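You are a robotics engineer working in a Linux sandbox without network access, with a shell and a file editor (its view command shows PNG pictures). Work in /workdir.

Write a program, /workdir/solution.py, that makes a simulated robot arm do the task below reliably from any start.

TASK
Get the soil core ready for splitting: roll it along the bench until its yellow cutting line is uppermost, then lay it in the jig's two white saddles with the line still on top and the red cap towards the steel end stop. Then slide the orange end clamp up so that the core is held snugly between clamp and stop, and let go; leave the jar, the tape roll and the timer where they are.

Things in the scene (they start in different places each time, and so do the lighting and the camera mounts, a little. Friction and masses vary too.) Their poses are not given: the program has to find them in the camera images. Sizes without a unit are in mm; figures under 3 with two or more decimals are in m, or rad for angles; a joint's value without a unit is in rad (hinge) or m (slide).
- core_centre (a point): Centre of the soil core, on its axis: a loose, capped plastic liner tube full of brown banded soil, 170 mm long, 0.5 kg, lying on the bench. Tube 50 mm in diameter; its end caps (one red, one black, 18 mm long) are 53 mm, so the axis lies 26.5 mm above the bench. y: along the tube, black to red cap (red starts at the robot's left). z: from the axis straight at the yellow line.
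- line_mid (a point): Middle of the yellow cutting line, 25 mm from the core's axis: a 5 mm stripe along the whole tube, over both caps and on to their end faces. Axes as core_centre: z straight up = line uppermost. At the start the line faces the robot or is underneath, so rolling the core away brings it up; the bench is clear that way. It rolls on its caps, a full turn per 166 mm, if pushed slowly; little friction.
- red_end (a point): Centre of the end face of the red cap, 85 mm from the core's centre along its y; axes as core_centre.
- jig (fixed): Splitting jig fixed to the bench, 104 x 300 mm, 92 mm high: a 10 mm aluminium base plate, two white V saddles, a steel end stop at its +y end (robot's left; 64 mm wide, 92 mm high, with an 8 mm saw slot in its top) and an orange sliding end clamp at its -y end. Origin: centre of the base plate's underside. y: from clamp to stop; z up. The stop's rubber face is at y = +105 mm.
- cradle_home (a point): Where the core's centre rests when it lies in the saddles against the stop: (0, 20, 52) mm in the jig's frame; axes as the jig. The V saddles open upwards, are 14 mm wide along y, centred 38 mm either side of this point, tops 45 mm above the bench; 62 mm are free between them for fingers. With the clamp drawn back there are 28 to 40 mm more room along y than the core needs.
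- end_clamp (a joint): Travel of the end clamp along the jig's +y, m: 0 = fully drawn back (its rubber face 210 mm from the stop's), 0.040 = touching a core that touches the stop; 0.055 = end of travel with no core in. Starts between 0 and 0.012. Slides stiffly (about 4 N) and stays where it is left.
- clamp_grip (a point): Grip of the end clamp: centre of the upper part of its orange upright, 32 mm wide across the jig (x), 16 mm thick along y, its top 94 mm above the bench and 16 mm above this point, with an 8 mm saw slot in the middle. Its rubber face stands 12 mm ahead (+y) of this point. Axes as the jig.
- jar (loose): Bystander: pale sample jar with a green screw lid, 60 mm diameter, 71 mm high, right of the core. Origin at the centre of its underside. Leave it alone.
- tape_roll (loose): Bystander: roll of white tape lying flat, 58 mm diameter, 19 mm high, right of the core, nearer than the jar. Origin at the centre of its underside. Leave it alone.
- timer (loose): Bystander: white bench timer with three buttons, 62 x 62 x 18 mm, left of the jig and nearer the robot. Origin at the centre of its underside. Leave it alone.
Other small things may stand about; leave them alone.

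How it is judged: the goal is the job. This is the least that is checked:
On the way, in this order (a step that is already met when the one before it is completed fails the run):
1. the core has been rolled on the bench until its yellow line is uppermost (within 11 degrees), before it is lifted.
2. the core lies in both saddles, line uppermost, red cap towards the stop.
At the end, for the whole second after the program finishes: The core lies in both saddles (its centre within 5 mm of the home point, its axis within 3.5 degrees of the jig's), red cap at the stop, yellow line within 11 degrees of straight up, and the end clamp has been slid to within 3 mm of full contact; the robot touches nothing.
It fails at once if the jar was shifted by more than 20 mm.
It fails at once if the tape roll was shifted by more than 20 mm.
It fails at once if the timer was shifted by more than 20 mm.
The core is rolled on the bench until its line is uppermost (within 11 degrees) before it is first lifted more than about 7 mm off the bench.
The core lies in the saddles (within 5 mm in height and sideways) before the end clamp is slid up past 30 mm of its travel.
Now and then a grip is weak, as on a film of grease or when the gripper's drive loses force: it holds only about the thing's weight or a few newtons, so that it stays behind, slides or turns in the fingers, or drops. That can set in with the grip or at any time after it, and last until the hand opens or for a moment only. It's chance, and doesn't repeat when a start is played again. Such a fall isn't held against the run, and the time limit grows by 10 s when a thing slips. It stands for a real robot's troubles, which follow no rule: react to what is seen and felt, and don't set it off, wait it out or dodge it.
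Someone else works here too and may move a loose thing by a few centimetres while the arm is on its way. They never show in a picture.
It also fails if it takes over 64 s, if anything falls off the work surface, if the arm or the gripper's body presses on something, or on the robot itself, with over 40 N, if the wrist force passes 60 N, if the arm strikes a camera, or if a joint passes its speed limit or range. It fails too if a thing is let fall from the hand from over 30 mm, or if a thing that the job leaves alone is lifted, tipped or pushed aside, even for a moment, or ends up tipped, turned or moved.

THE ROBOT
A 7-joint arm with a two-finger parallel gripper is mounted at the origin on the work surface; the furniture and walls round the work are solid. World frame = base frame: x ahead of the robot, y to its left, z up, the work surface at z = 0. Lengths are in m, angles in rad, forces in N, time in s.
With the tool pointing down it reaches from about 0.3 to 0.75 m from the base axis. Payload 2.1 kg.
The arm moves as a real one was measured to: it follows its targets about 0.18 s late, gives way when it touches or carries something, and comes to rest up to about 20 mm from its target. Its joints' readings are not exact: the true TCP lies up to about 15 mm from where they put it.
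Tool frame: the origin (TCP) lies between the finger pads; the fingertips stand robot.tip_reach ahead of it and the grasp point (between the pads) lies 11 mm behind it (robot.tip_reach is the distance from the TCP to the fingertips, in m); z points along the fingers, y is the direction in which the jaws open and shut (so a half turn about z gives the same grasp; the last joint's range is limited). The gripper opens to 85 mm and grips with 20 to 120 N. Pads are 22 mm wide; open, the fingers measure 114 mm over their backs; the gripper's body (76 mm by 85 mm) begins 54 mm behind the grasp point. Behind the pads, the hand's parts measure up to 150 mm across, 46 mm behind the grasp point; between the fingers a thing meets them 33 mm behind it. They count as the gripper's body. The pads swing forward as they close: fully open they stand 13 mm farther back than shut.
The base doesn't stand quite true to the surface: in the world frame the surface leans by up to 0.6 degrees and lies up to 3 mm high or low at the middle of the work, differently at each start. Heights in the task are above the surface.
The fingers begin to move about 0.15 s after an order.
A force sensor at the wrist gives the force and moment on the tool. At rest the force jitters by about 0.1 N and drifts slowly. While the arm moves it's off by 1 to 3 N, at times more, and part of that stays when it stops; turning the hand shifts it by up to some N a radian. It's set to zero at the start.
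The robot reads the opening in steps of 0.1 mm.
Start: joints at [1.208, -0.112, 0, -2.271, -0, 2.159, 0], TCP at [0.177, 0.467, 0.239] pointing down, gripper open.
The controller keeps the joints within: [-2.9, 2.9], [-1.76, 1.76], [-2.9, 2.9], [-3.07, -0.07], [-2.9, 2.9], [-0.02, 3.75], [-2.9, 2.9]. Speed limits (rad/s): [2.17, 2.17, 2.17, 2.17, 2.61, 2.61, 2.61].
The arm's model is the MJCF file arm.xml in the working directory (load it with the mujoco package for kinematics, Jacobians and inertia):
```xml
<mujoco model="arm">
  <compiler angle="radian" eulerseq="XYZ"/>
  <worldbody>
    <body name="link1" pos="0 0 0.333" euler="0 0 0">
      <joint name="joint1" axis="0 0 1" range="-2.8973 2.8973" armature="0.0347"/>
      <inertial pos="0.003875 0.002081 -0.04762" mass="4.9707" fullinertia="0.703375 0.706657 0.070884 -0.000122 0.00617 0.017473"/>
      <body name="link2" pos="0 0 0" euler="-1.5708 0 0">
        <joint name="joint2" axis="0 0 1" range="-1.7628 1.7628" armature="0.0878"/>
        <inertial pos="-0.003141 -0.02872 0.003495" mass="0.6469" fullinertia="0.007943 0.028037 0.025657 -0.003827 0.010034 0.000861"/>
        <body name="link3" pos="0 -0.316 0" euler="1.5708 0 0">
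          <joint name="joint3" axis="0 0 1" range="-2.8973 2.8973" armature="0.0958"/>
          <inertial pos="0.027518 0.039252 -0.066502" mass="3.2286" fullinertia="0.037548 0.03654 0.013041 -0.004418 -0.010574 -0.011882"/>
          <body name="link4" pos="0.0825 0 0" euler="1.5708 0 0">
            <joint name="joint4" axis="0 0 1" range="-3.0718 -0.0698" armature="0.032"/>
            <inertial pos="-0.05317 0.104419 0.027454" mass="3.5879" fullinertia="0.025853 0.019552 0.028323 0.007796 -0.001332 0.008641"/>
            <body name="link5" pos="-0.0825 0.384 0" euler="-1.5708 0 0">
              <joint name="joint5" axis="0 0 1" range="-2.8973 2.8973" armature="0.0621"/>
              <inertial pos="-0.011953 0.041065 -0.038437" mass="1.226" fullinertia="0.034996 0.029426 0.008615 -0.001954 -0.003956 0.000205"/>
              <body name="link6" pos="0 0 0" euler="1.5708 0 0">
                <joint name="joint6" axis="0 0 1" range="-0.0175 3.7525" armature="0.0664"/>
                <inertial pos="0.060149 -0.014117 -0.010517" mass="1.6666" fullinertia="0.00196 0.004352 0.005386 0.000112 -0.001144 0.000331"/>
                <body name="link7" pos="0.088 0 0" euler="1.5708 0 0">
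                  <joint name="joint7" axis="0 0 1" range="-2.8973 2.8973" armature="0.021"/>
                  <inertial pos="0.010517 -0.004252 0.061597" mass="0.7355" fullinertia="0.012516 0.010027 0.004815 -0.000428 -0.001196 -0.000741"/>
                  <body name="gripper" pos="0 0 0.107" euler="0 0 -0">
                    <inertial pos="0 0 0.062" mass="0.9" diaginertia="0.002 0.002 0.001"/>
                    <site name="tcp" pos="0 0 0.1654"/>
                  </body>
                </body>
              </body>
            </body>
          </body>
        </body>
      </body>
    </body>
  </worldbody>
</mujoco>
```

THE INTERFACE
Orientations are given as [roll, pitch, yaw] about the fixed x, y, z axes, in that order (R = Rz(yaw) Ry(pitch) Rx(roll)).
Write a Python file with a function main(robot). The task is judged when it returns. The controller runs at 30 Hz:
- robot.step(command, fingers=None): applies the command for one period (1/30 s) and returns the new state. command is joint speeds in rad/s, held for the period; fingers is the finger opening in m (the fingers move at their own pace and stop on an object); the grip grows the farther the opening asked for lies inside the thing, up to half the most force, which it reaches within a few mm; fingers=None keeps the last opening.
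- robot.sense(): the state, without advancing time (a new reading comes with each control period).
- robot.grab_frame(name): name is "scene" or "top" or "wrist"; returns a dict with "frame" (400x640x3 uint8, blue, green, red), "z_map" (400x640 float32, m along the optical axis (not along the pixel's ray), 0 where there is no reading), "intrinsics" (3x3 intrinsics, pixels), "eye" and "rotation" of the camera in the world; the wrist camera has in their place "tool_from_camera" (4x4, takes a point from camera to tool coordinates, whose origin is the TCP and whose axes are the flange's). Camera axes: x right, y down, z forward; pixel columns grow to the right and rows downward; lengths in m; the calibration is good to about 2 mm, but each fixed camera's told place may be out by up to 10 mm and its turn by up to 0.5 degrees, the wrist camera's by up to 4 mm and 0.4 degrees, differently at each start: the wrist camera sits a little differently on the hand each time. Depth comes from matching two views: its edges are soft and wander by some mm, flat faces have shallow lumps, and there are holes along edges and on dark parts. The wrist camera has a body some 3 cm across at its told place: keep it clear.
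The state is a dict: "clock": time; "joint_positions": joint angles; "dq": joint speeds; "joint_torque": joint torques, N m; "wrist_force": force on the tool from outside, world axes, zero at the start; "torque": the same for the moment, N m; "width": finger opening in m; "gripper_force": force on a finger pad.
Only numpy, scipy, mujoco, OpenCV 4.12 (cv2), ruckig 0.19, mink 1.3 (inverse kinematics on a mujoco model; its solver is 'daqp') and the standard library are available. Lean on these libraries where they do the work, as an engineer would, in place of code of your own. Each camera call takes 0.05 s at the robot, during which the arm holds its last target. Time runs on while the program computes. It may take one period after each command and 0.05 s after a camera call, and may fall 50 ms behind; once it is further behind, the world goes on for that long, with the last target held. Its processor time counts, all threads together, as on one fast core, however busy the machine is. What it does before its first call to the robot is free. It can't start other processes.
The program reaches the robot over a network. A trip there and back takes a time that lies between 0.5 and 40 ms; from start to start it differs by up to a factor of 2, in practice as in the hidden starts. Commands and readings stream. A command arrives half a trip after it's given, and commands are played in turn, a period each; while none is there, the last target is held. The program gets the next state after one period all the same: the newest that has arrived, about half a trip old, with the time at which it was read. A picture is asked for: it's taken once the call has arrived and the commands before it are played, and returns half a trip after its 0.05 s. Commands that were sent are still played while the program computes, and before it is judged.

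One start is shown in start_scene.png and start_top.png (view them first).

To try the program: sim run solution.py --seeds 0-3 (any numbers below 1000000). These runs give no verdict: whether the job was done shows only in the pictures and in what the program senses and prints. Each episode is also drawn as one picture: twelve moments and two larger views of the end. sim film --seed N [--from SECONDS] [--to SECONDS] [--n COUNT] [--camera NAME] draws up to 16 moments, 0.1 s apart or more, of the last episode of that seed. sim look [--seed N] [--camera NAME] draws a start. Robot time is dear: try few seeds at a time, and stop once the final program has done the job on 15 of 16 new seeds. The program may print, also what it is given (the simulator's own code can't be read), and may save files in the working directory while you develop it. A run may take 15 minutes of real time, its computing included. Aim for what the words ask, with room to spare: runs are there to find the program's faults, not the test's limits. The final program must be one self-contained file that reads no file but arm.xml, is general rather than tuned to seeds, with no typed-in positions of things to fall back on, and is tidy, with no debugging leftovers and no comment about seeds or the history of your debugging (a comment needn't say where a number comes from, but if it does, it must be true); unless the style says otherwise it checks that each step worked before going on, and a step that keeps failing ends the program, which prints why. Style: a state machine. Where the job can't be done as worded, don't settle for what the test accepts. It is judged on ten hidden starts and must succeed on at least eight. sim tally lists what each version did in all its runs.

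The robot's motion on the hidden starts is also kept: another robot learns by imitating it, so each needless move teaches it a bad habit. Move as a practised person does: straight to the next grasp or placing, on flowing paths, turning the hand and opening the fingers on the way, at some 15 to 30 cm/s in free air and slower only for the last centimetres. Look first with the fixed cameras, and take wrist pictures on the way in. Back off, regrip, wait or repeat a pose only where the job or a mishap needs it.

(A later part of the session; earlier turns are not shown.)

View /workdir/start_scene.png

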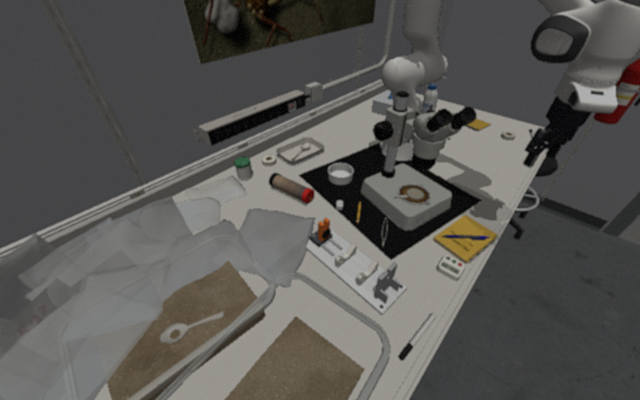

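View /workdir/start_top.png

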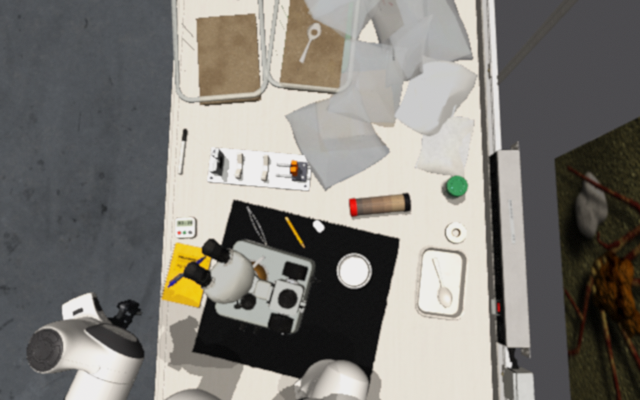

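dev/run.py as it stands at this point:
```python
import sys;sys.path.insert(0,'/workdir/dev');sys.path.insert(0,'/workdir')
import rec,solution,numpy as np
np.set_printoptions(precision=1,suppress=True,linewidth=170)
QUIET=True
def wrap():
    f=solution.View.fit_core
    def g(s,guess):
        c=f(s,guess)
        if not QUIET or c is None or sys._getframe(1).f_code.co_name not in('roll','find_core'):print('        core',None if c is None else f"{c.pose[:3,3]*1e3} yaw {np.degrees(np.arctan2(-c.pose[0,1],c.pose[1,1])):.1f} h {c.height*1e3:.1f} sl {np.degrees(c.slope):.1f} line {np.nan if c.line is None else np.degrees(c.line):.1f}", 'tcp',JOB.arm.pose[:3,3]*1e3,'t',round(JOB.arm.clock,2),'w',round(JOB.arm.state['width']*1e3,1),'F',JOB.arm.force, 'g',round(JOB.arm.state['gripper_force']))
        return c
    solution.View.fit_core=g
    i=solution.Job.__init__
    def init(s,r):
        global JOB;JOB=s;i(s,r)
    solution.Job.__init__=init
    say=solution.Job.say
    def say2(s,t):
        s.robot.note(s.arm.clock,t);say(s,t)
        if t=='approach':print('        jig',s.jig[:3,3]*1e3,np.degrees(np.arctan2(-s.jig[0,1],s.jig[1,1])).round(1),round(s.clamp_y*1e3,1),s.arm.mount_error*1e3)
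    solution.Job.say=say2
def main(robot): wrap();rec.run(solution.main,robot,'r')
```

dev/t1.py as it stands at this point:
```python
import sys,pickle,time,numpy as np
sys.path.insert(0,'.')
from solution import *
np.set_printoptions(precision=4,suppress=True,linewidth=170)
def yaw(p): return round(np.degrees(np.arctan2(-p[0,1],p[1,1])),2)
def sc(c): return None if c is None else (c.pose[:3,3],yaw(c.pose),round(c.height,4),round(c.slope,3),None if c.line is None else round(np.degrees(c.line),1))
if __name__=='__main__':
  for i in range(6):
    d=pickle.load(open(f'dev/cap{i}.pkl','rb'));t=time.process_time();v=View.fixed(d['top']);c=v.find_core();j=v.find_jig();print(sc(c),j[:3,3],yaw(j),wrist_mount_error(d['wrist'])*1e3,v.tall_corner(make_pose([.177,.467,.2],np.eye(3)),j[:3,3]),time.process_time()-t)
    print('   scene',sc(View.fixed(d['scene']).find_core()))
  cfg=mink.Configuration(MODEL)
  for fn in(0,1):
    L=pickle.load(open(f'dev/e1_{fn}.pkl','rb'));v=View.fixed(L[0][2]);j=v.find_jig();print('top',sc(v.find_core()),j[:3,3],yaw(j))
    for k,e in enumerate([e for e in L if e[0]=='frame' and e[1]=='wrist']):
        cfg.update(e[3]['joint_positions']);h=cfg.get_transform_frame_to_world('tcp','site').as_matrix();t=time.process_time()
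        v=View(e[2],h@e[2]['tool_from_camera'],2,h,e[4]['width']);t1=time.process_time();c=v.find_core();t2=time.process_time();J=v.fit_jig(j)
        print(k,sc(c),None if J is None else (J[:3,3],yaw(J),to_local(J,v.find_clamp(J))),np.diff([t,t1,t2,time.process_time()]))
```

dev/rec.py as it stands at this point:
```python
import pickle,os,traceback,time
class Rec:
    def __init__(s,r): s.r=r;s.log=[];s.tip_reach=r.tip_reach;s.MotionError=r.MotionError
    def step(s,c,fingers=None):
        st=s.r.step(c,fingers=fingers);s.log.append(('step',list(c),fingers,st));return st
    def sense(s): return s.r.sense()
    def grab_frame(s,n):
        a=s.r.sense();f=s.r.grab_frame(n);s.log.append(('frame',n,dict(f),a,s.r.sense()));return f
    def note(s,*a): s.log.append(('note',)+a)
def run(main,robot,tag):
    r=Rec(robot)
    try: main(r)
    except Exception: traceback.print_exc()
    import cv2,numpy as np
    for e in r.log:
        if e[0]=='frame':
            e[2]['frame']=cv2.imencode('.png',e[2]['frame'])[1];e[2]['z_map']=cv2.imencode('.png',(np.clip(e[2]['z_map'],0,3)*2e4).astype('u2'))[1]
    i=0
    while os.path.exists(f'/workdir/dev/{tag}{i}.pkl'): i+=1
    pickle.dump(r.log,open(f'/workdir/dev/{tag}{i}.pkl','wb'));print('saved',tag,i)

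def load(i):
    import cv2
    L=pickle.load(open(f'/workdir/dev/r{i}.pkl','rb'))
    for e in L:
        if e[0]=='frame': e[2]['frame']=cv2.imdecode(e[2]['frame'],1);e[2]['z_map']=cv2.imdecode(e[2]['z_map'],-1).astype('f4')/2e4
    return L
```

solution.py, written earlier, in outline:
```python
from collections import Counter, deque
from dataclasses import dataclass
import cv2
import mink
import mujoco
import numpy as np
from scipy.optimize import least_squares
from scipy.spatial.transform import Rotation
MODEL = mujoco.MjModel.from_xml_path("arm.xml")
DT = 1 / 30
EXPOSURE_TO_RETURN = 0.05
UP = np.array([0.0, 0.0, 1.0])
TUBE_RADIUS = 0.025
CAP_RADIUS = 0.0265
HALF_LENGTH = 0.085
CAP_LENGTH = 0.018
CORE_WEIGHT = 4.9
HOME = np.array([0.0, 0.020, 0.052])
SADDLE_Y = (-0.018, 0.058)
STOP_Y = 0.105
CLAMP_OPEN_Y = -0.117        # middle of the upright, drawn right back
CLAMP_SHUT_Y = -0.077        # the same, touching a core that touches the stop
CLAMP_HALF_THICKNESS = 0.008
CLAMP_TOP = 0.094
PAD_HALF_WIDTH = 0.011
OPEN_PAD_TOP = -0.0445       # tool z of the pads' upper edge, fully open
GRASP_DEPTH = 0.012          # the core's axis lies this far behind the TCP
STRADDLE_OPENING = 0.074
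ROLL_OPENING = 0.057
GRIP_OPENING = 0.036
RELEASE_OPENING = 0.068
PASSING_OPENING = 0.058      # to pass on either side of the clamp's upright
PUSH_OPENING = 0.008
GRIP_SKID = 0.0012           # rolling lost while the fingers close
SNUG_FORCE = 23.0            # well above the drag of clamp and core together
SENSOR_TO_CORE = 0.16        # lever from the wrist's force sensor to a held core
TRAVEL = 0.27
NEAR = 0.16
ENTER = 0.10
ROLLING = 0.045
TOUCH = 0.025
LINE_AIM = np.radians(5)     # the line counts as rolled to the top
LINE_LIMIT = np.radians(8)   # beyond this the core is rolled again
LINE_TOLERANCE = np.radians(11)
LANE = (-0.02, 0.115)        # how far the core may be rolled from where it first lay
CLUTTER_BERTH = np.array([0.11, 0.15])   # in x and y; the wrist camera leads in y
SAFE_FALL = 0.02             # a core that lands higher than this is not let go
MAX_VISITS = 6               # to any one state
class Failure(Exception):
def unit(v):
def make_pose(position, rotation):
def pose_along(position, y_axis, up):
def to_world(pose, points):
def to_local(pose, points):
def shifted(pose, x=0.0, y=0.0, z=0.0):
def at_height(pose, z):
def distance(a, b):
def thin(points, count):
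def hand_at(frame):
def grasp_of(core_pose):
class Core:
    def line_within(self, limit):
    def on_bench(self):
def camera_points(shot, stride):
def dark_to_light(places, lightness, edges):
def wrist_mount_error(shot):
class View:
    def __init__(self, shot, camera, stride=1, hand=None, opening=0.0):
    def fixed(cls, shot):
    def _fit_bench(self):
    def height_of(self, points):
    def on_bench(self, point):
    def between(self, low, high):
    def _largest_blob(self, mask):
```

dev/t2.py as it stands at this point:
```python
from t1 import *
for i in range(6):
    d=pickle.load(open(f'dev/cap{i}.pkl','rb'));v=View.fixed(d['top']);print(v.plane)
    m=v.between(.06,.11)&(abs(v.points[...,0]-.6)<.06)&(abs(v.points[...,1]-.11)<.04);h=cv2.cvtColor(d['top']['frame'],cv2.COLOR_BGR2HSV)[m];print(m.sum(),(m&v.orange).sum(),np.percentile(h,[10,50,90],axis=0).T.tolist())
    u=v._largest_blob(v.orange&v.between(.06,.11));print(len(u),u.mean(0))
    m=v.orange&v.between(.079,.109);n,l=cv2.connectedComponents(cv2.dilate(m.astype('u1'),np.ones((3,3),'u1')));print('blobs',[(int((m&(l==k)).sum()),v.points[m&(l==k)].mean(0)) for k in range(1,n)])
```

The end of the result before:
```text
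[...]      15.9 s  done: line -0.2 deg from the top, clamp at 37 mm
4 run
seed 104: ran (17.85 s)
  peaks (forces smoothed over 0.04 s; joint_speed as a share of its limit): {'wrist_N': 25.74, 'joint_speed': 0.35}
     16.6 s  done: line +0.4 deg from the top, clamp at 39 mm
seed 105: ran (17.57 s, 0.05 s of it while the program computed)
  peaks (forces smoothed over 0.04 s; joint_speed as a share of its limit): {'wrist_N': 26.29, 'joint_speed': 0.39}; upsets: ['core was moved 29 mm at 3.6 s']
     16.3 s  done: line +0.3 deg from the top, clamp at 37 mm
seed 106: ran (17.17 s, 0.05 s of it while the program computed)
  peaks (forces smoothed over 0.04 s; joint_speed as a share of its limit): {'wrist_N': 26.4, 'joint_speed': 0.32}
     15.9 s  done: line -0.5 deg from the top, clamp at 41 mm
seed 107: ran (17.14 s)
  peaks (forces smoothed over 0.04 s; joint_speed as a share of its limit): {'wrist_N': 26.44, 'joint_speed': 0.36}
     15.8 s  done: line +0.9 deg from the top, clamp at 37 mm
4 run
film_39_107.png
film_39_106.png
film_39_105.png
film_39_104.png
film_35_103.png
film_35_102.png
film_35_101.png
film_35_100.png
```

```bash
cd /workdir; cat > dev/gap.py <<'E'
import sys;sys.path.insert(0,'/workdir/dev');sys.path.insert(0,'/workdir')
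import solution as S,cv2,numpy as np
def main(robot):
    j=S.Job(robot);j.run();a=j.arm;I=[]
    for y in(.02,.19):
        a.go(S.hand_at(S.shifted(j.jig,y=y,z=.135)),.2);a.wait(1)
        I.append(cv2.resize(robot.grab_frame('wrist')['frame'][30:180,200:380],None,fx=4,fy=4,interpolation=cv2.INTER_CUBIC))
    cv2.imwrite('/workdir/dev/W.png',(255*(np.hstack(I)/255)**.6).astype('u1'))
E
sim run dev/gap.py --seeds 100 | grep -E "done|peaks"
```

View /workdir/dev/W.png

View /workdir/pics/film_39_105.png

```text
  peaks (forces smoothed over 0.04 s; joint_speed as a share of its limit): {'wrist_N': 25.6, 'joint_speed': 0.37}
     16.0 s  done: line -0.2 deg from the top, clamp at 37 mm
```

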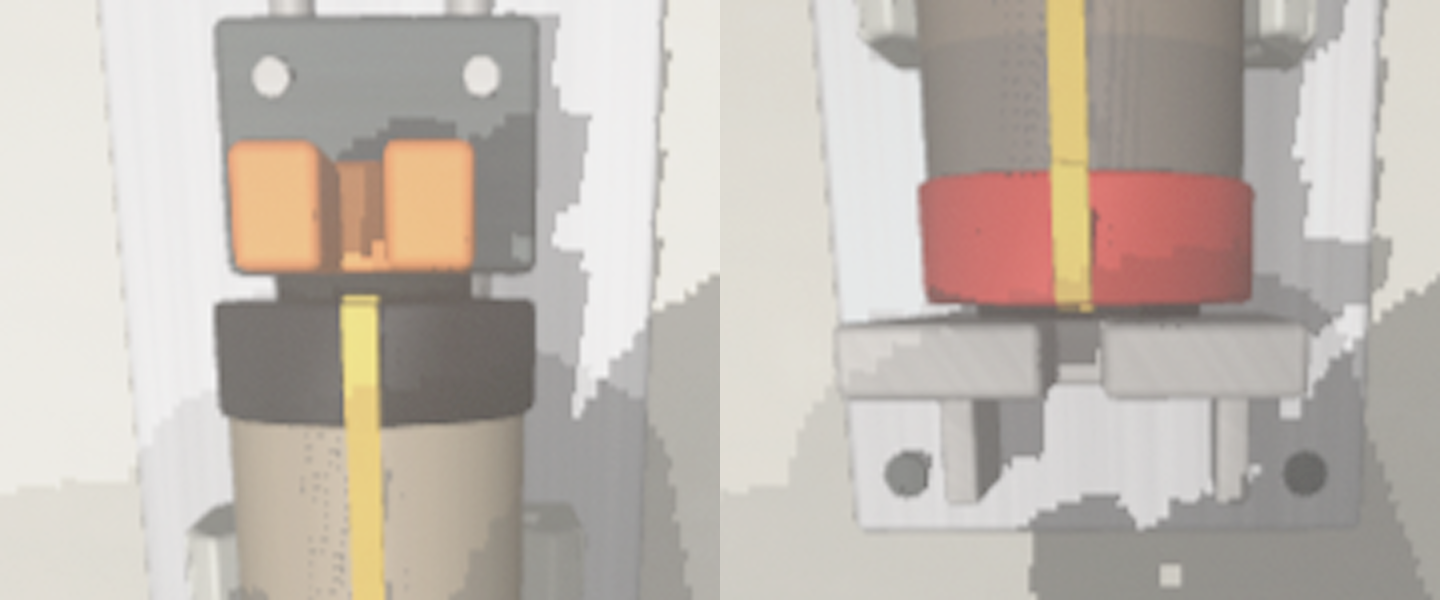

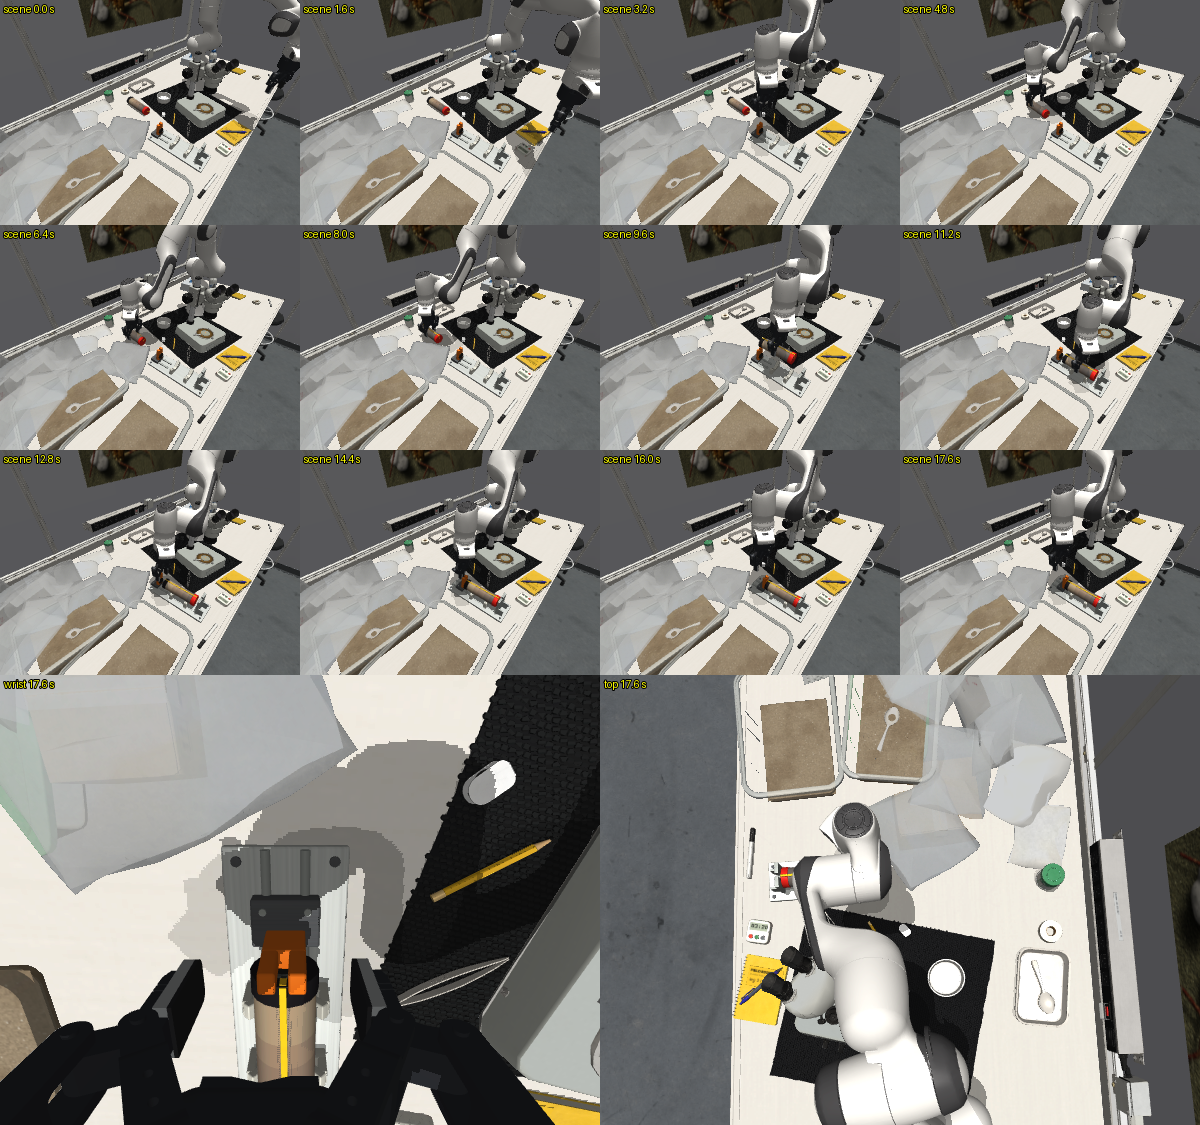

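```bash
cd /workdir; F='s  (survey|pass_jig|approach|straddle|roll|grip|lift|carry|seat|reach_clamp|push_clamp|inspect)$|printed|drawn|jig \[|core \['
sim run solution.py --seeds 108-111 | grep -vE "$F"; sim run solution.py --seeds 112-115 | grep -vE "$F"
for f in "A 14" "B 15"; do set -- $f; echo == $f; sim run dev/f$1.py --seeds $2 | grep -vE "$F"; done
python - <<'E'
import glob,cv2,numpy as np
I=[]
for s in range(100,116):
    f=sorted(glob.glob(f'pics/film_*_{s}.png'))[0];im=cv2.imread(f)[675:];I.append(cv2.resize(np.hstack([im[150:,170:400],im[100:400,730:1120]]),None,fx=.72,fy=.72))
cv2.imwrite('dev/W.png',np.vstack([np.hstack(I[i:i+4]) for i in range(0,16,4)]))
E
```

View /workdir/dev/W.png

```text
seed 108: ran (17.66 s)
  peaks (forces smoothed over 0.04 s; joint_speed as a share of its limit): {'wrist_N': 26.45, 'joint_speed': 0.34}; upsets: ['core was moved 27 mm at 3.3 s']
     16.4 s  done: line -1.3 deg from the top, clamp at 39 mm
seed 109: ran (17.08 s, 0.05 s of it while the program computed)
  peaks (forces smoothed over 0.04 s; joint_speed as a share of its limit): {'wrist_N': 24.73, 'joint_speed': 0.33}
     15.8 s  done: line +0.2 deg from the top, clamp at 38 mm
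seed 110: ran (17.7 s, 0.05 s of it while the program computed)
  peaks (forces smoothed over 0.04 s; joint_speed as a share of its limit): {'wrist_N': 26.05, 'joint_speed': 0.33}
     16.4 s  done: line -0.9 deg from the top, clamp at 38 mm
seed 111: ran (10.69 s)
  peaks (forces smoothed over 0.04 s; joint_speed as a share of its limit): {'wrist_N': 6.18, 'joint_speed': 0.37}
      9.4 s  stopped: there is no room on the bench to roll the line to the top
4 run
seed 112: ran (18.16 s, 0.05 s of it while the program computed)
  peaks (forces smoothed over 0.04 s; joint_speed as a share of its limit): {'wrist_N': 25.96, 'joint_speed': 0.36}
     16.9 s  done: line -0.5 deg from the top, clamp at 38 mm
seed 113: ran (18.34 s)
  peaks (forces smoothed over 0.04 s; joint_speed as a share of its limit): {'wrist_N': 26.39, 'joint_speed': 0.38}
     17.0 s  done: line +2.3 deg from the top, clamp at 40 mm
seed 114: ran (17.95 s, 0.05 s of it while the program computed)
  peaks (forces smoothed over 0.04 s; joint_speed as a share of its limit): {'wrist_N': 26.06, 'joint_speed': 0.38}
     16.6 s  done: line +1.2 deg from the top, clamp at 37 mm
seed 115: ran (17.75 s, 0.05 s of it while the program computed)
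  peaks (forces smoothed over 0.04 s; joint_speed as a share of its limit): {'wrist_N': 26.61, 'joint_speed': 0.36}
     16.4 s  done: line -0.3 deg from the top, clamp at 38 mm
4 run
== A 14
seed 14: ran (21.12 s, 0.35 s of it while the program computed)
  peaks (forces smoothed over 0.04 s; joint_speed as a share of its limit): {'wrist_N': 27.63, 'joint_speed': 0.37}
    FAULT 7.2167
      7.6 s    the core slips in the fingers
      7.6 s  regrip
     19.5 s  done: line -3.4 deg from the top, clamp at 37 mm
    saved r 0
1 run
== B 15
seed 15: ran (23.26 s, 0.38 s of it while the program computed)
  peaks (forces smoothed over 0.04 s; joint_speed as a share of its limit): {'wrist_N': 26.08, 'joint_speed': 0.36}
    FAULT 7.8083
      8.1 s    the grip has weakened
      8.1 s  regrip
      8.9 s    the core is no longer between the fingers
      8.9 s  search
     21.6 s  done: line -2.1 deg from the top, clamp at 40 mm
    saved r 1
1 run
```

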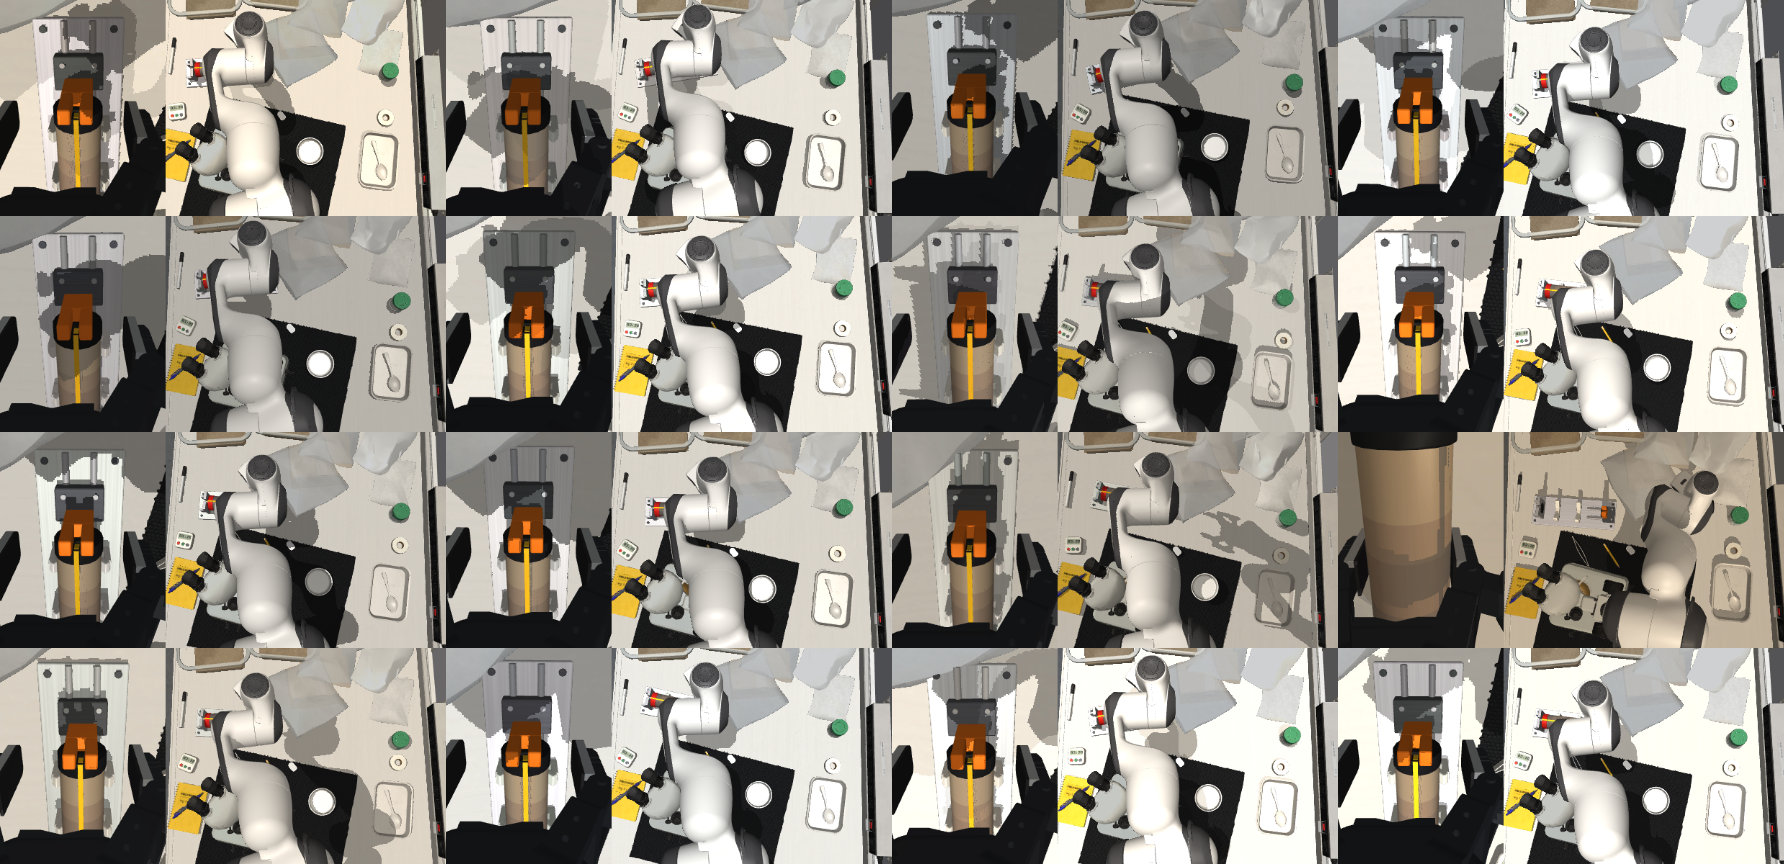

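```bash
cd /workdir; sim run dev/run.py --seeds 111 | tail -6; cat > dev/t8.py <<'E'
from t1 import *
import rec
cfg=mink.Configuration(MODEL);I=[]
for i in map(int,sys.argv[1:]):
  L=rec.load(i);F=[e for e in L if e[0]=='frame' and e[1]=='wrist'];me=wrist_mount_error(F[0][2])
  for e in F[4:9]:
    im=e[2]['frame'];I.append(im[80:,180:420]);h=cv2.cvtColor(im[175:250,225:335],cv2.COLOR_BGR2HSV).reshape(-1,3)
    a=h[h[:,1]>150];b=h[h[:,1]<=150];print(i,len(a),np.percentile(a,[5,50,95],axis=0).T.tolist() if len(a) else None,'rest',np.percentile(b,[5,50,99],axis=0).T.tolist())
cv2.imwrite('dev/W.png',np.vstack([np.hstack(I[i:i+5]) for i in range(0,len(I),5)]))
E
python dev/t8.py 2 0 1
```

View /workdir/dev/W.png

```text
      9.2 s  grip
            core [ 591.5 -187.1   36.1] yaw 0.6 h 26.4 sl -0.1 line nan tcp [ 591.7 -187.7   24.6] t 9.44 w 48.4 F [-0.7  0.9 -1.1] g 63
      9.4 s  stopped: there is no room on the bench to roll the line to the top
    saved r 2
seed 111 drawn, picture: /workdir/pics/film_51_111.png
1 run
2 0 None rest [[16.0, 17.0, 21.0], [31.0, 71.0, 75.0], [117.0, 158.0, 207.0]]
2 126 [[18.0, 20.0, 20.0], [153.25, 156.0, 158.0], [195.25, 227.0, 234.0]] rest [[16.0, 17.0, 21.0], [32.0, 72.0, 118.0], [111.0, 155.0, 201.0]]
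2 1096 [[19.0, 19.0, 19.0], [160.0, 162.0, 164.0], [218.0, 221.0, 224.0]] rest [[16.0, 17.0, 21.0], [50.30000000000007, 73.0, 122.0], [107.0, 150.0, 196.0]]
2 1095 [[19.0, 19.0, 19.0], [160.0, 163.0, 164.0], [214.0, 219.0, 221.0]] rest [[16.0, 17.0, 21.0], [34.0, 72.0, 123.0], [106.0, 147.0, 194.0]]
2 806 [[18.0, 19.0, 19.0], [157.0, 161.0, 166.0], [148.25, 152.0, 217.0]] rest [[16.0, 17.0, 21.0], [51.0, 72.0, 130.0], [103.0, 153.0, 184.0]]
0 0 None rest [[16.0, 17.0, 23.0], [17.0, 60.0, 65.0], [97.0, 133.0, 171.0]]
0 0 None rest [[16.0, 17.0, 22.0], [19.0, 61.0, 65.0], [94.0, 128.0, 164.0]]
0 1029 [[20.0, 21.0, 21.0], [156.0, 158.0, 159.0], [162.0, 171.0, 173.0]] rest [[16.0, 17.0, 21.0], [19.0, 62.0, 112.0], [91.0, 123.0, 159.0]]
0 1067 [[20.0, 21.0, 21.0], [157.0, 159.0, 161.0], [165.0, 168.0, 170.0]] rest [[16.0, 17.0, 20.0], [56.0, 62.0, 129.0], [97.0, 120.0, 141.0]]
0 957 [[20.0, 21.0, 21.0], [155.0, 158.0, 160.0], [161.0, 165.0, 167.0]] rest [[16.0, 17.0, 21.0], [31.0, 62.0, 129.07999999999993], [92.0, 121.0, 157.0]]
1 0 None rest [[16.0, 17.0, 30.0], [12.0, 64.0, 68.0], [142.0, 163.0, 209.0]]
1 0 None rest [[16.0, 17.0, 18.0], [55.0, 65.0, 69.0], [127.0, 146.0, 160.0]]
1 126 [[24.0, 26.0, 27.0], [151.0, 151.0, 154.0], [171.0, 172.0, 173.0]] rest [[16.0, 17.0, 27.0], [55.0, 66.0, 150.0], [110.0, 135.0, 174.0]]
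1 30 [[26.45, 27.0, 27.0], [151.0, 151.0, 151.0], [165.0, 166.0, 166.0]] rest [[17.0, 18.0, 31.0], [48.0, 66.0, 149.0], [89.0, 127.0, 169.0]]
1 30 [[26.0, 27.0, 27.0], [151.0, 151.0, 152.0], [171.0, 171.0, 172.0]] rest [[17.0, 18.0, 31.0], [48.0, 66.0, 149.0], [93.0, 132.0, 176.0]]
```

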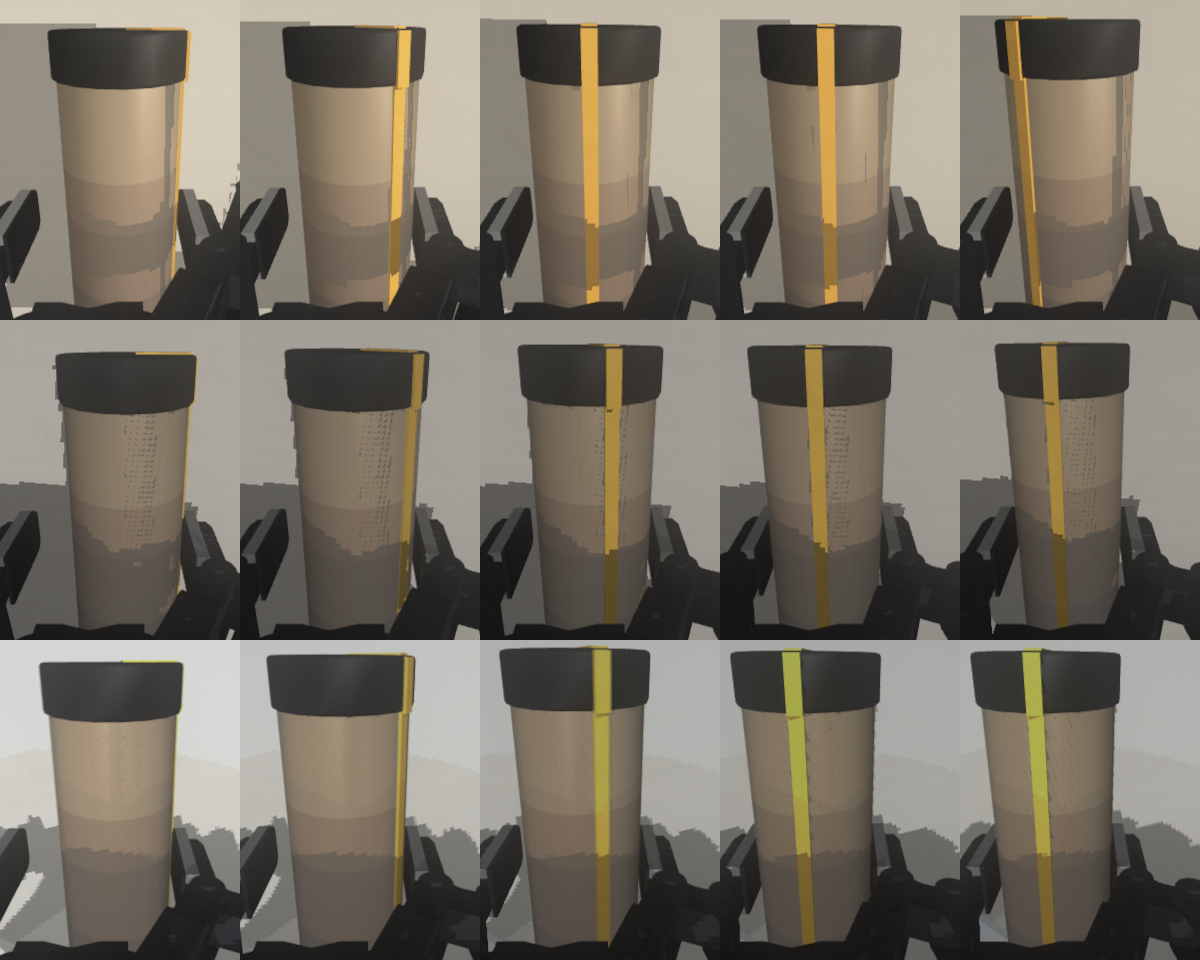

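```bash
cd /workdir; sed -i 's/(hue >= 20) \& (hue < 35)/(hue >= 12) \& (hue < 45)/; s/(hue >= 6) \& (hue < 21)/(hue >= 6) \& (hue < 25)/' solution.py; grep -n "vivid" solution.py
cat > dev/t9.py <<'E'
from t1 import *
import rec
cfg=mink.Configuration(MODEL)
def hs(sh,m,st):
    h=cv2.cvtColor(sh['frame'],cv2.COLOR_BGR2HSV)[::st,::st][m].astype(int);h[:,0]=(h[:,0]+90)%180-90;return np.percentile(h[:,:2],[10,50,90],axis=0).T.round().tolist()
T=[pickle.load(open(f'dev/cap{i}.pkl','rb'))['top'] for i in range(6)]
for i in range(3):
    L=rec.load(i);F=[e for e in L if e[0]=='frame'];T.append(F[0][2]);me=wrist_mount_error(F[1][2]);j=View.fixed(F[0][2]).find_jig()
    def V(e):
        cfg.update(e[3]['joint_positions']);h=cfg.get_transform_frame_to_world('tcp','site').as_matrix();return View(e[2],shifted(h,*-me)@e[2]['tool_from_camera'],2,h,e[4]['width'])
    v=V(F[2]);l=to_local(j,v.points);print('wrist orange',hs(F[2][2],v.between(.09,.1)&(abs(l[...,0])<.04)&(abs(l[...,1]+.11)<.04),2))
    v=V(F[4]);c=v.find_core();l=to_local(c.pose,v.points);k=v.valid&(l[...,2]>.015)&(abs(l[...,0])<.015)
    print('  red',hs(F[4][2],k&(abs(l[...,1]-.076)<.005),2),'soil max S',cv2.cvtColor(F[4][2]['frame'],cv2.COLOR_BGR2HSV)[::2,::2,1][k&(abs(l[...,1])<.062)].max())
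for t in T:
    v=View.fixed(t);c=v.find_core();l=to_local(c.pose,v.points);print('top red',hs(t,v.valid&(l[...,2]>.01)&(abs(l[...,0])<.018)&(abs(l[...,1]-.076)<.005),1),v.find_jig()[:2,3])
E
python dev/t9.py
```

```text
200:        vivid = (saturation > 110) & (value > 45)
201:        self.red = vivid & ((hue < 5) | (hue > 172))
202:        self.orange = vivid & (hue >= 6) & (hue < 25)
203:        self.yellow = vivid & (hue >= 12) & (hue < 45)
wrist orange [[10.0, 11.0, 12.0], [144.0, 151.0, 154.0]]
  red [[1.0, 1.0, 2.0], [140.0, 148.0, 152.0]] soil max S 63
wrist orange [[10.0, 16.0, 18.0], [118.0, 135.0, 148.0]]
  red [[1.0, 1.0, 1.0], [143.0, 149.0, 154.0]] soil max S 65
wrist orange [[10.0, 11.0, 11.0], [160.0, 165.0, 169.0]]
  red [[1.0, 1.0, 2.0], [163.0, 172.0, 176.0]] soil max S 75
top red [[1.0, 1.0, 1.0], [220.0, 237.0, 247.0]] [0.6171 0.2012]
top red [[1.0, 1.0, 1.0], [219.0, 239.0, 245.0]] [0.5961 0.2061]
top red [[1.0, 1.0, 1.0], [228.0, 238.0, 244.0]] [0.626  0.2178]
top red [[1.0, 1.0, 2.0], [229.0, 242.0, 248.0]] [0.589  0.2397]
top red [[1.0, 1.0, 1.0], [217.0, 237.0, 250.0]] [0.586  0.2273]
top red [[1.0, 1.0, 2.0], [214.0, 237.0, 250.0]] [0.5931 0.2079]
top red [[1.0, 1.0, 1.0], [225.0, 237.0, 244.0]] [0.597  0.2377]
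top red [[1.0, 1.0, 2.0], [180.0, 193.0, 198.0]] [0.58   0.2275]
top red [[1.0, 1.0, 2.0], [214.0, 235.0, 242.0]] [0.5826 0.2171]
```

```bash
cd /workdir; sed -i 's/(saturation > 110)/(saturation > 100)/' solution.py; F='s  (survey|pass_jig|approach|straddle|roll|grip|lift|carry|seat|reach_clamp|push_clamp|inspect)$|printed|drawn|^[0-9] run'
for s in 111 200-203 204-207; do sim run solution.py --seeds $s | grep -vE "$F" | sed 's/ (forces.*limit)//'; done
```

```text
seed 111: ran (17.37 s)
  peaks: {'wrist_N': 26.72, 'joint_speed': 0.37}
     16.1 s  done: line +0.9 deg from the top, clamp at 37 mm
seed 200: ran (17.56 s, 0.05 s of it while the program computed)
  peaks: {'wrist_N': 27.06, 'joint_speed': 0.35}
     16.3 s  done: line -1.4 deg from the top, clamp at 38 mm
seed 201: ran (17.13 s)
  peaks: {'wrist_N': 25.51, 'joint_speed': 0.37}
     15.8 s  done: line -0.0 deg from the top, clamp at 40 mm
seed 202: ran (17.57 s, 0.05 s of it while the program computed)
  peaks: {'wrist_N': 25.75, 'joint_speed': 0.38}
     16.3 s  done: line +0.6 deg from the top, clamp at 38 mm
seed 203: ran (17.82 s, 0.06 s of it while the program computed)
  peaks: {'wrist_N': 25.54, 'joint_speed': 0.37}; upsets: ['core was moved 23 mm at 3.9 s']
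     16.5 s  done: line -0.1 deg from the top, clamp at 36 mm
seed 204: ran (17.98 s, 0.05 s of it while the program computed)
  peaks: {'wrist_N': 25.92, 'joint_speed': 0.39}
     16.7 s  done: line +0.8 deg from the top, clamp at 39 mm
seed 205: ran (17.72 s)
  peaks: {'wrist_N': 25.85, 'joint_speed': 0.35}; upsets: ['core was moved 21 mm at 3.5 s']
     16.4 s  done: line +0.2 deg from the top, clamp at 38 mm
seed 206: ran (17.27 s)
  peaks: {'wrist_N': 25.28, 'joint_speed': 0.34}; upsets: ['core was moved 22 mm at 3.6 s']
     16.0 s  done: line -0.8 deg from the top, clamp at 38 mm
seed 207: ran (16.86 s)
  peaks: {'wrist_N': 25.96, 'joint_speed': 0.35}; upsets: ['core was moved 16 mm at 3.3 s']
     15.6 s  done: line -1.0 deg from the top, clamp at 37 mm
```

```bash
cd /workdir; F='s  (survey|pass_jig|approach|straddle|roll|grip|lift|carry|seat|reach_clamp|push_clamp|inspect)$|printed|drawn|^[0-9] run'
for s in 208-211 212-215; do sim run solution.py --seeds $s | grep -vE "$F" | sed 's/ (forces.*limit)//'; done
python - <<'E'
import glob,cv2,numpy as np
I=[]
for s in range(200,216):
    f=sorted(glob.glob(f'pics/film_*_{s}.png'))[0];im=cv2.imread(f)[675:];I.append(cv2.resize(np.hstack([im[150:,170:400],im[100:400,730:1120]]),None,fx=.72,fy=.72))
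cv2.imwrite('dev/W.png',np.vstack([np.hstack(I[i:i+4]) for i in range(0,16,4)]))
E
sim tally | tail -12; sed -n 1,75p solution.py
```

View /workdir/dev/W.png

```text
seed 208: ran (16.65 s)
  peaks: {'wrist_N': 26.8, 'joint_speed': 0.36}
     15.3 s  done: line -2.7 deg from the top, clamp at 40 mm
seed 209: ran (18.22 s)
  peaks: {'wrist_N': 25.92, 'joint_speed': 0.36}
     16.9 s  done: line +1.7 deg from the top, clamp at 37 mm
seed 210: ran (18.37 s)
  peaks: {'wrist_N': 26.21, 'joint_speed': 0.36}; upsets: ['core was moved 23 mm at 3.6 s']
     17.1 s  done: line -1.1 deg from the top, clamp at 38 mm
seed 211: ran (17.75 s)
  peaks: {'wrist_N': 25.89, 'joint_speed': 0.34}; upsets: ['core was moved 22 mm at 3.7 s']
     16.4 s  done: line +0.4 deg from the top, clamp at 39 mm
seed 212: ran (18.12 s, 0.05 s of it while the program computed)
  peaks: {'wrist_N': 26.09, 'joint_speed': 0.34}
     16.8 s  done: line -0.5 deg from the top, clamp at 39 mm
seed 213: ran (17.79 s, 0.05 s of it while the program computed)
  peaks: {'wrist_N': 25.79, 'joint_speed': 0.35}
     16.5 s  done: line -0.6 deg from the top, clamp at 38 mm
seed 214: ran (18.59 s, 0.05 s of it while the program computed)
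  peaks: {'wrist_N': 25.0, 'joint_speed': 0.33}; upsets: ['core was moved 24 mm at 3.6 s']
     17.3 s  done: line +1.8 deg from the top, clamp at 38 mm
seed 215: ran (17.6 s)
  peaks: {'wrist_N': 26.91, 'joint_speed': 0.38}; upsets: ['core was moved 25 mm at 3.4 s']
     16.3 s  done: line +2.3 deg from the top, clamp at 38 mm
version 3, dev/run.py: 7 runs, on seeds 0-4; peak wrist force 19 N, highest fall 60 mm, largest shift of a thing to be left alone 0 mm
version 4, dev/run_stop.py: 1 runs, on seeds 1; peak wrist force 4 N, highest fall 0 mm, largest shift of a thing to be left alone 0 mm
version 5, dev/run.py: 9 runs, on seeds 2,5-11,111; peak wrist force 28 N, highest fall 0 mm, largest shift of a thing to be left alone 0 mm
version 6, dev/fA.py: 2 runs, on seeds 10,14; peak wrist force 28 N, highest fall 0 mm, largest shift of a thing to be left alone 0 mm
version 7, dev/fB.py: 2 runs, on seeds 10,15; peak wrist force 26 N, highest fall 52 mm, largest shift of a thing to be left alone 0 mm
version 8, dev/fC.py: 2 runs, on seeds 10; peak wrist force 25 N, highest fall 26 mm, largest shift of a thing to be left alone 0 mm
version 9, dev/fD.py: 1 runs, on seeds 10; peak wrist force 28 N, highest fall 62 mm, largest shift of a thing to be left alone 0 mm
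version 10, dev/fE.py: 1 runs, on seeds 12; peak wrist force 26 N, highest fall 72 mm, largest shift of a thing to be left alone 0 mm
version 11, dev/fF.py: 1 runs, on seeds 13; peak wrist force 25 N, highest fall 14 mm, largest shift of a thing to be left alone 0 mm
version 12, solution.py: 16 runs, on seeds 100-115; peak wrist force 27 N, highest fall 0 mm, largest shift of a thing to be left alone 0 mm
version 13, dev/gap.py: 1 runs, on seeds 100; peak wrist force 26 N, highest fall 0 mm, largest shift of a thing to be left alone 0 mm
version 14, solution.py as it stands: 17 runs, on seeds 111,200-215; peak wrist force 27 N, highest fall 0 mm, largest shift of a thing to be left alone 0 mm
"""Roll a soil core line-up, lay it in the splitting jig and close the end clamp.

The hand straddles the core, rolls it with the inside of one finger while the
wrist camera watches the yellow line, closes on it, lays it in the saddles and
pushes the clamp home with its fingertips.  `Job` is the state machine, `Arm`
moves the robot and `View` measures things in one picture.

Poses are 4x4 matrices in the world frame; units are m, rad, N and s.
"""
from collections import Counter, deque
from dataclasses import dataclass

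import cv2
import mink
import mujoco
import numpy as np
from scipy.optimize import least_squares
from scipy.spatial.transform import Rotation

MODEL = mujoco.MjModel.from_xml_path("arm.xml")
DT = 1 / 30
EXPOSURE_TO_RETURN = 0.05
UP = np.array([0.0, 0.0, 1.0])

# The core.
TUBE_RADIUS = 0.025
CAP_RADIUS = 0.0265
HALF_LENGTH = 0.085
CAP_LENGTH = 0.018
CORE_WEIGHT = 4.9

# The jig, in its own frame.
HOME = np.array([0.0, 0.020, 0.052])
SADDLE_Y = (-0.018, 0.058)
STOP_Y = 0.105
CLAMP_OPEN_Y = -0.117        # middle of the upright, drawn right back
CLAMP_SHUT_Y = -0.077        # the same, touching a core that touches the stop
CLAMP_HALF_THICKNESS = 0.008
CLAMP_TOP = 0.094

# The hand.
PAD_HALF_WIDTH = 0.011
OPEN_PAD_TOP = -0.0445       # tool z of the pads' upper edge, fully open
GRASP_DEPTH = 0.012          # the core's axis lies this far behind the TCP
STRADDLE_OPENING = 0.074
ROLL_OPENING = 0.057
GRIP_OPENING = 0.036
RELEASE_OPENING = 0.068
PASSING_OPENING = 0.058      # to pass on either side of the clamp's upright
PUSH_OPENING = 0.008
GRIP_SKID = 0.0012           # rolling lost while the fingers close
SNUG_FORCE = 23.0            # well above the drag of clamp and core together
SENSOR_TO_CORE = 0.16        # lever from the wrist's force sensor to a held core

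# Speeds.
TRAVEL = 0.27
NEAR = 0.16
ENTER = 0.10
ROLLING = 0.045
TOUCH = 0.025

LINE_AIM = np.radians(5)     # the line counts as rolled to the top
LINE_LIMIT = np.radians(8)   # beyond this the core is rolled again
LINE_TOLERANCE = np.radians(11)
LANE = (-0.02, 0.115)        # how far the core may be rolled from where it first lay
CLUTTER_BERTH = np.array([0.11, 0.15])   # in x and y; the wrist camera leads in y
SAFE_FALL = 0.02             # a core that lands higher than this is not let go
MAX_VISITS = 6               # to any one state


class Failure(Exception):
    """The job cannot go on; the message says why."""


# ---------------------------------------------------------------- geometry
```

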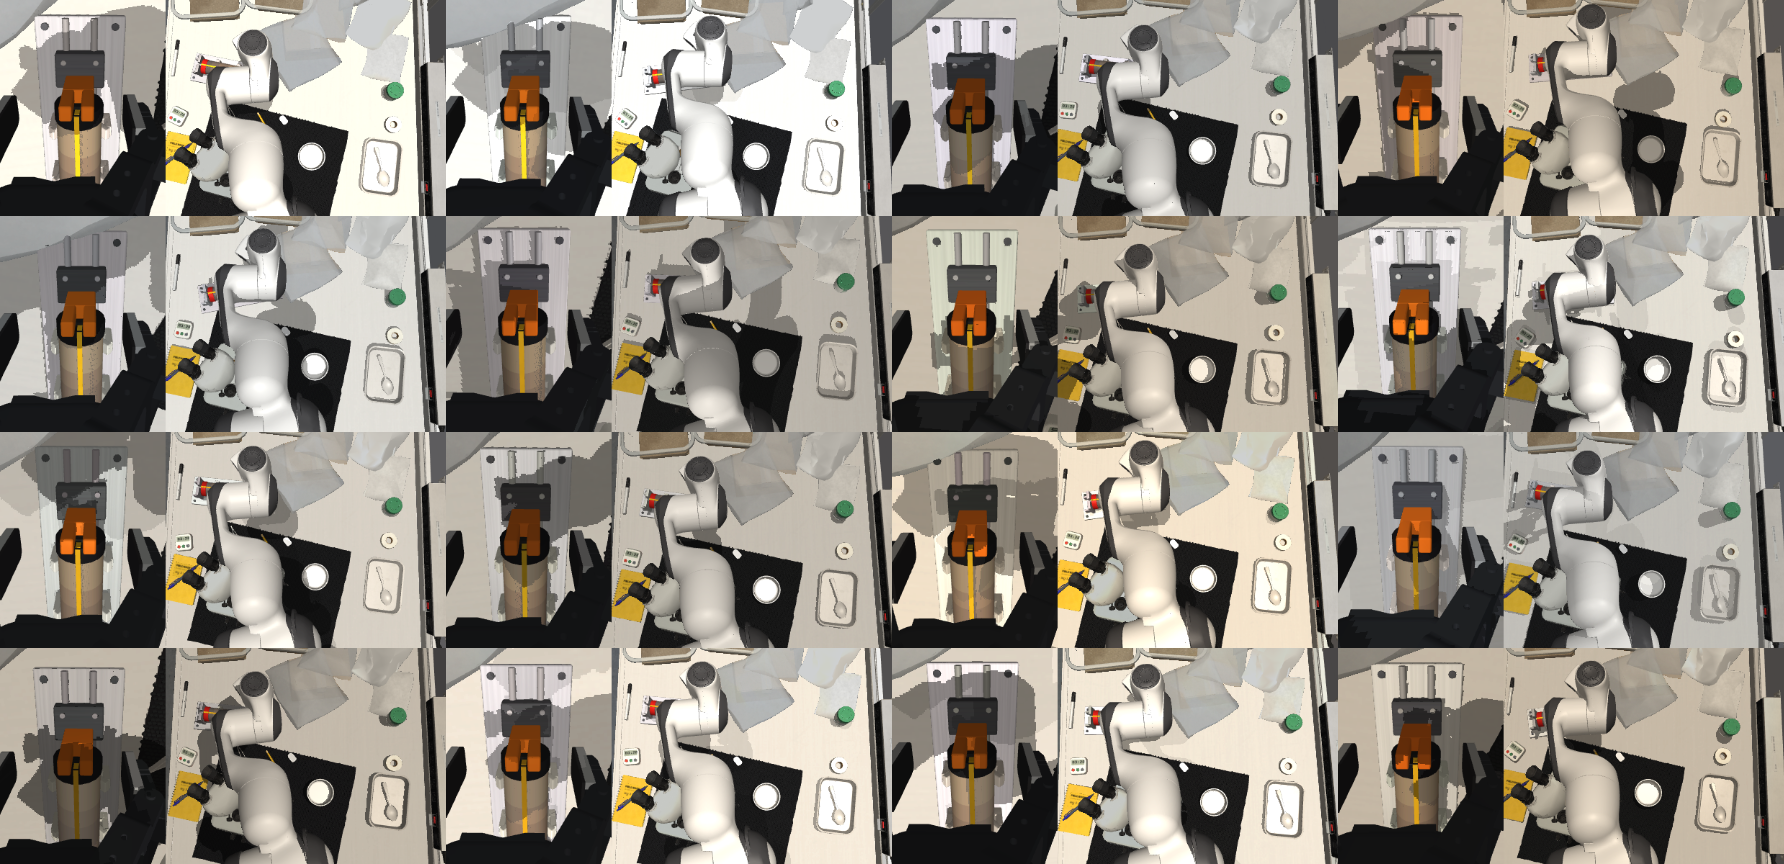

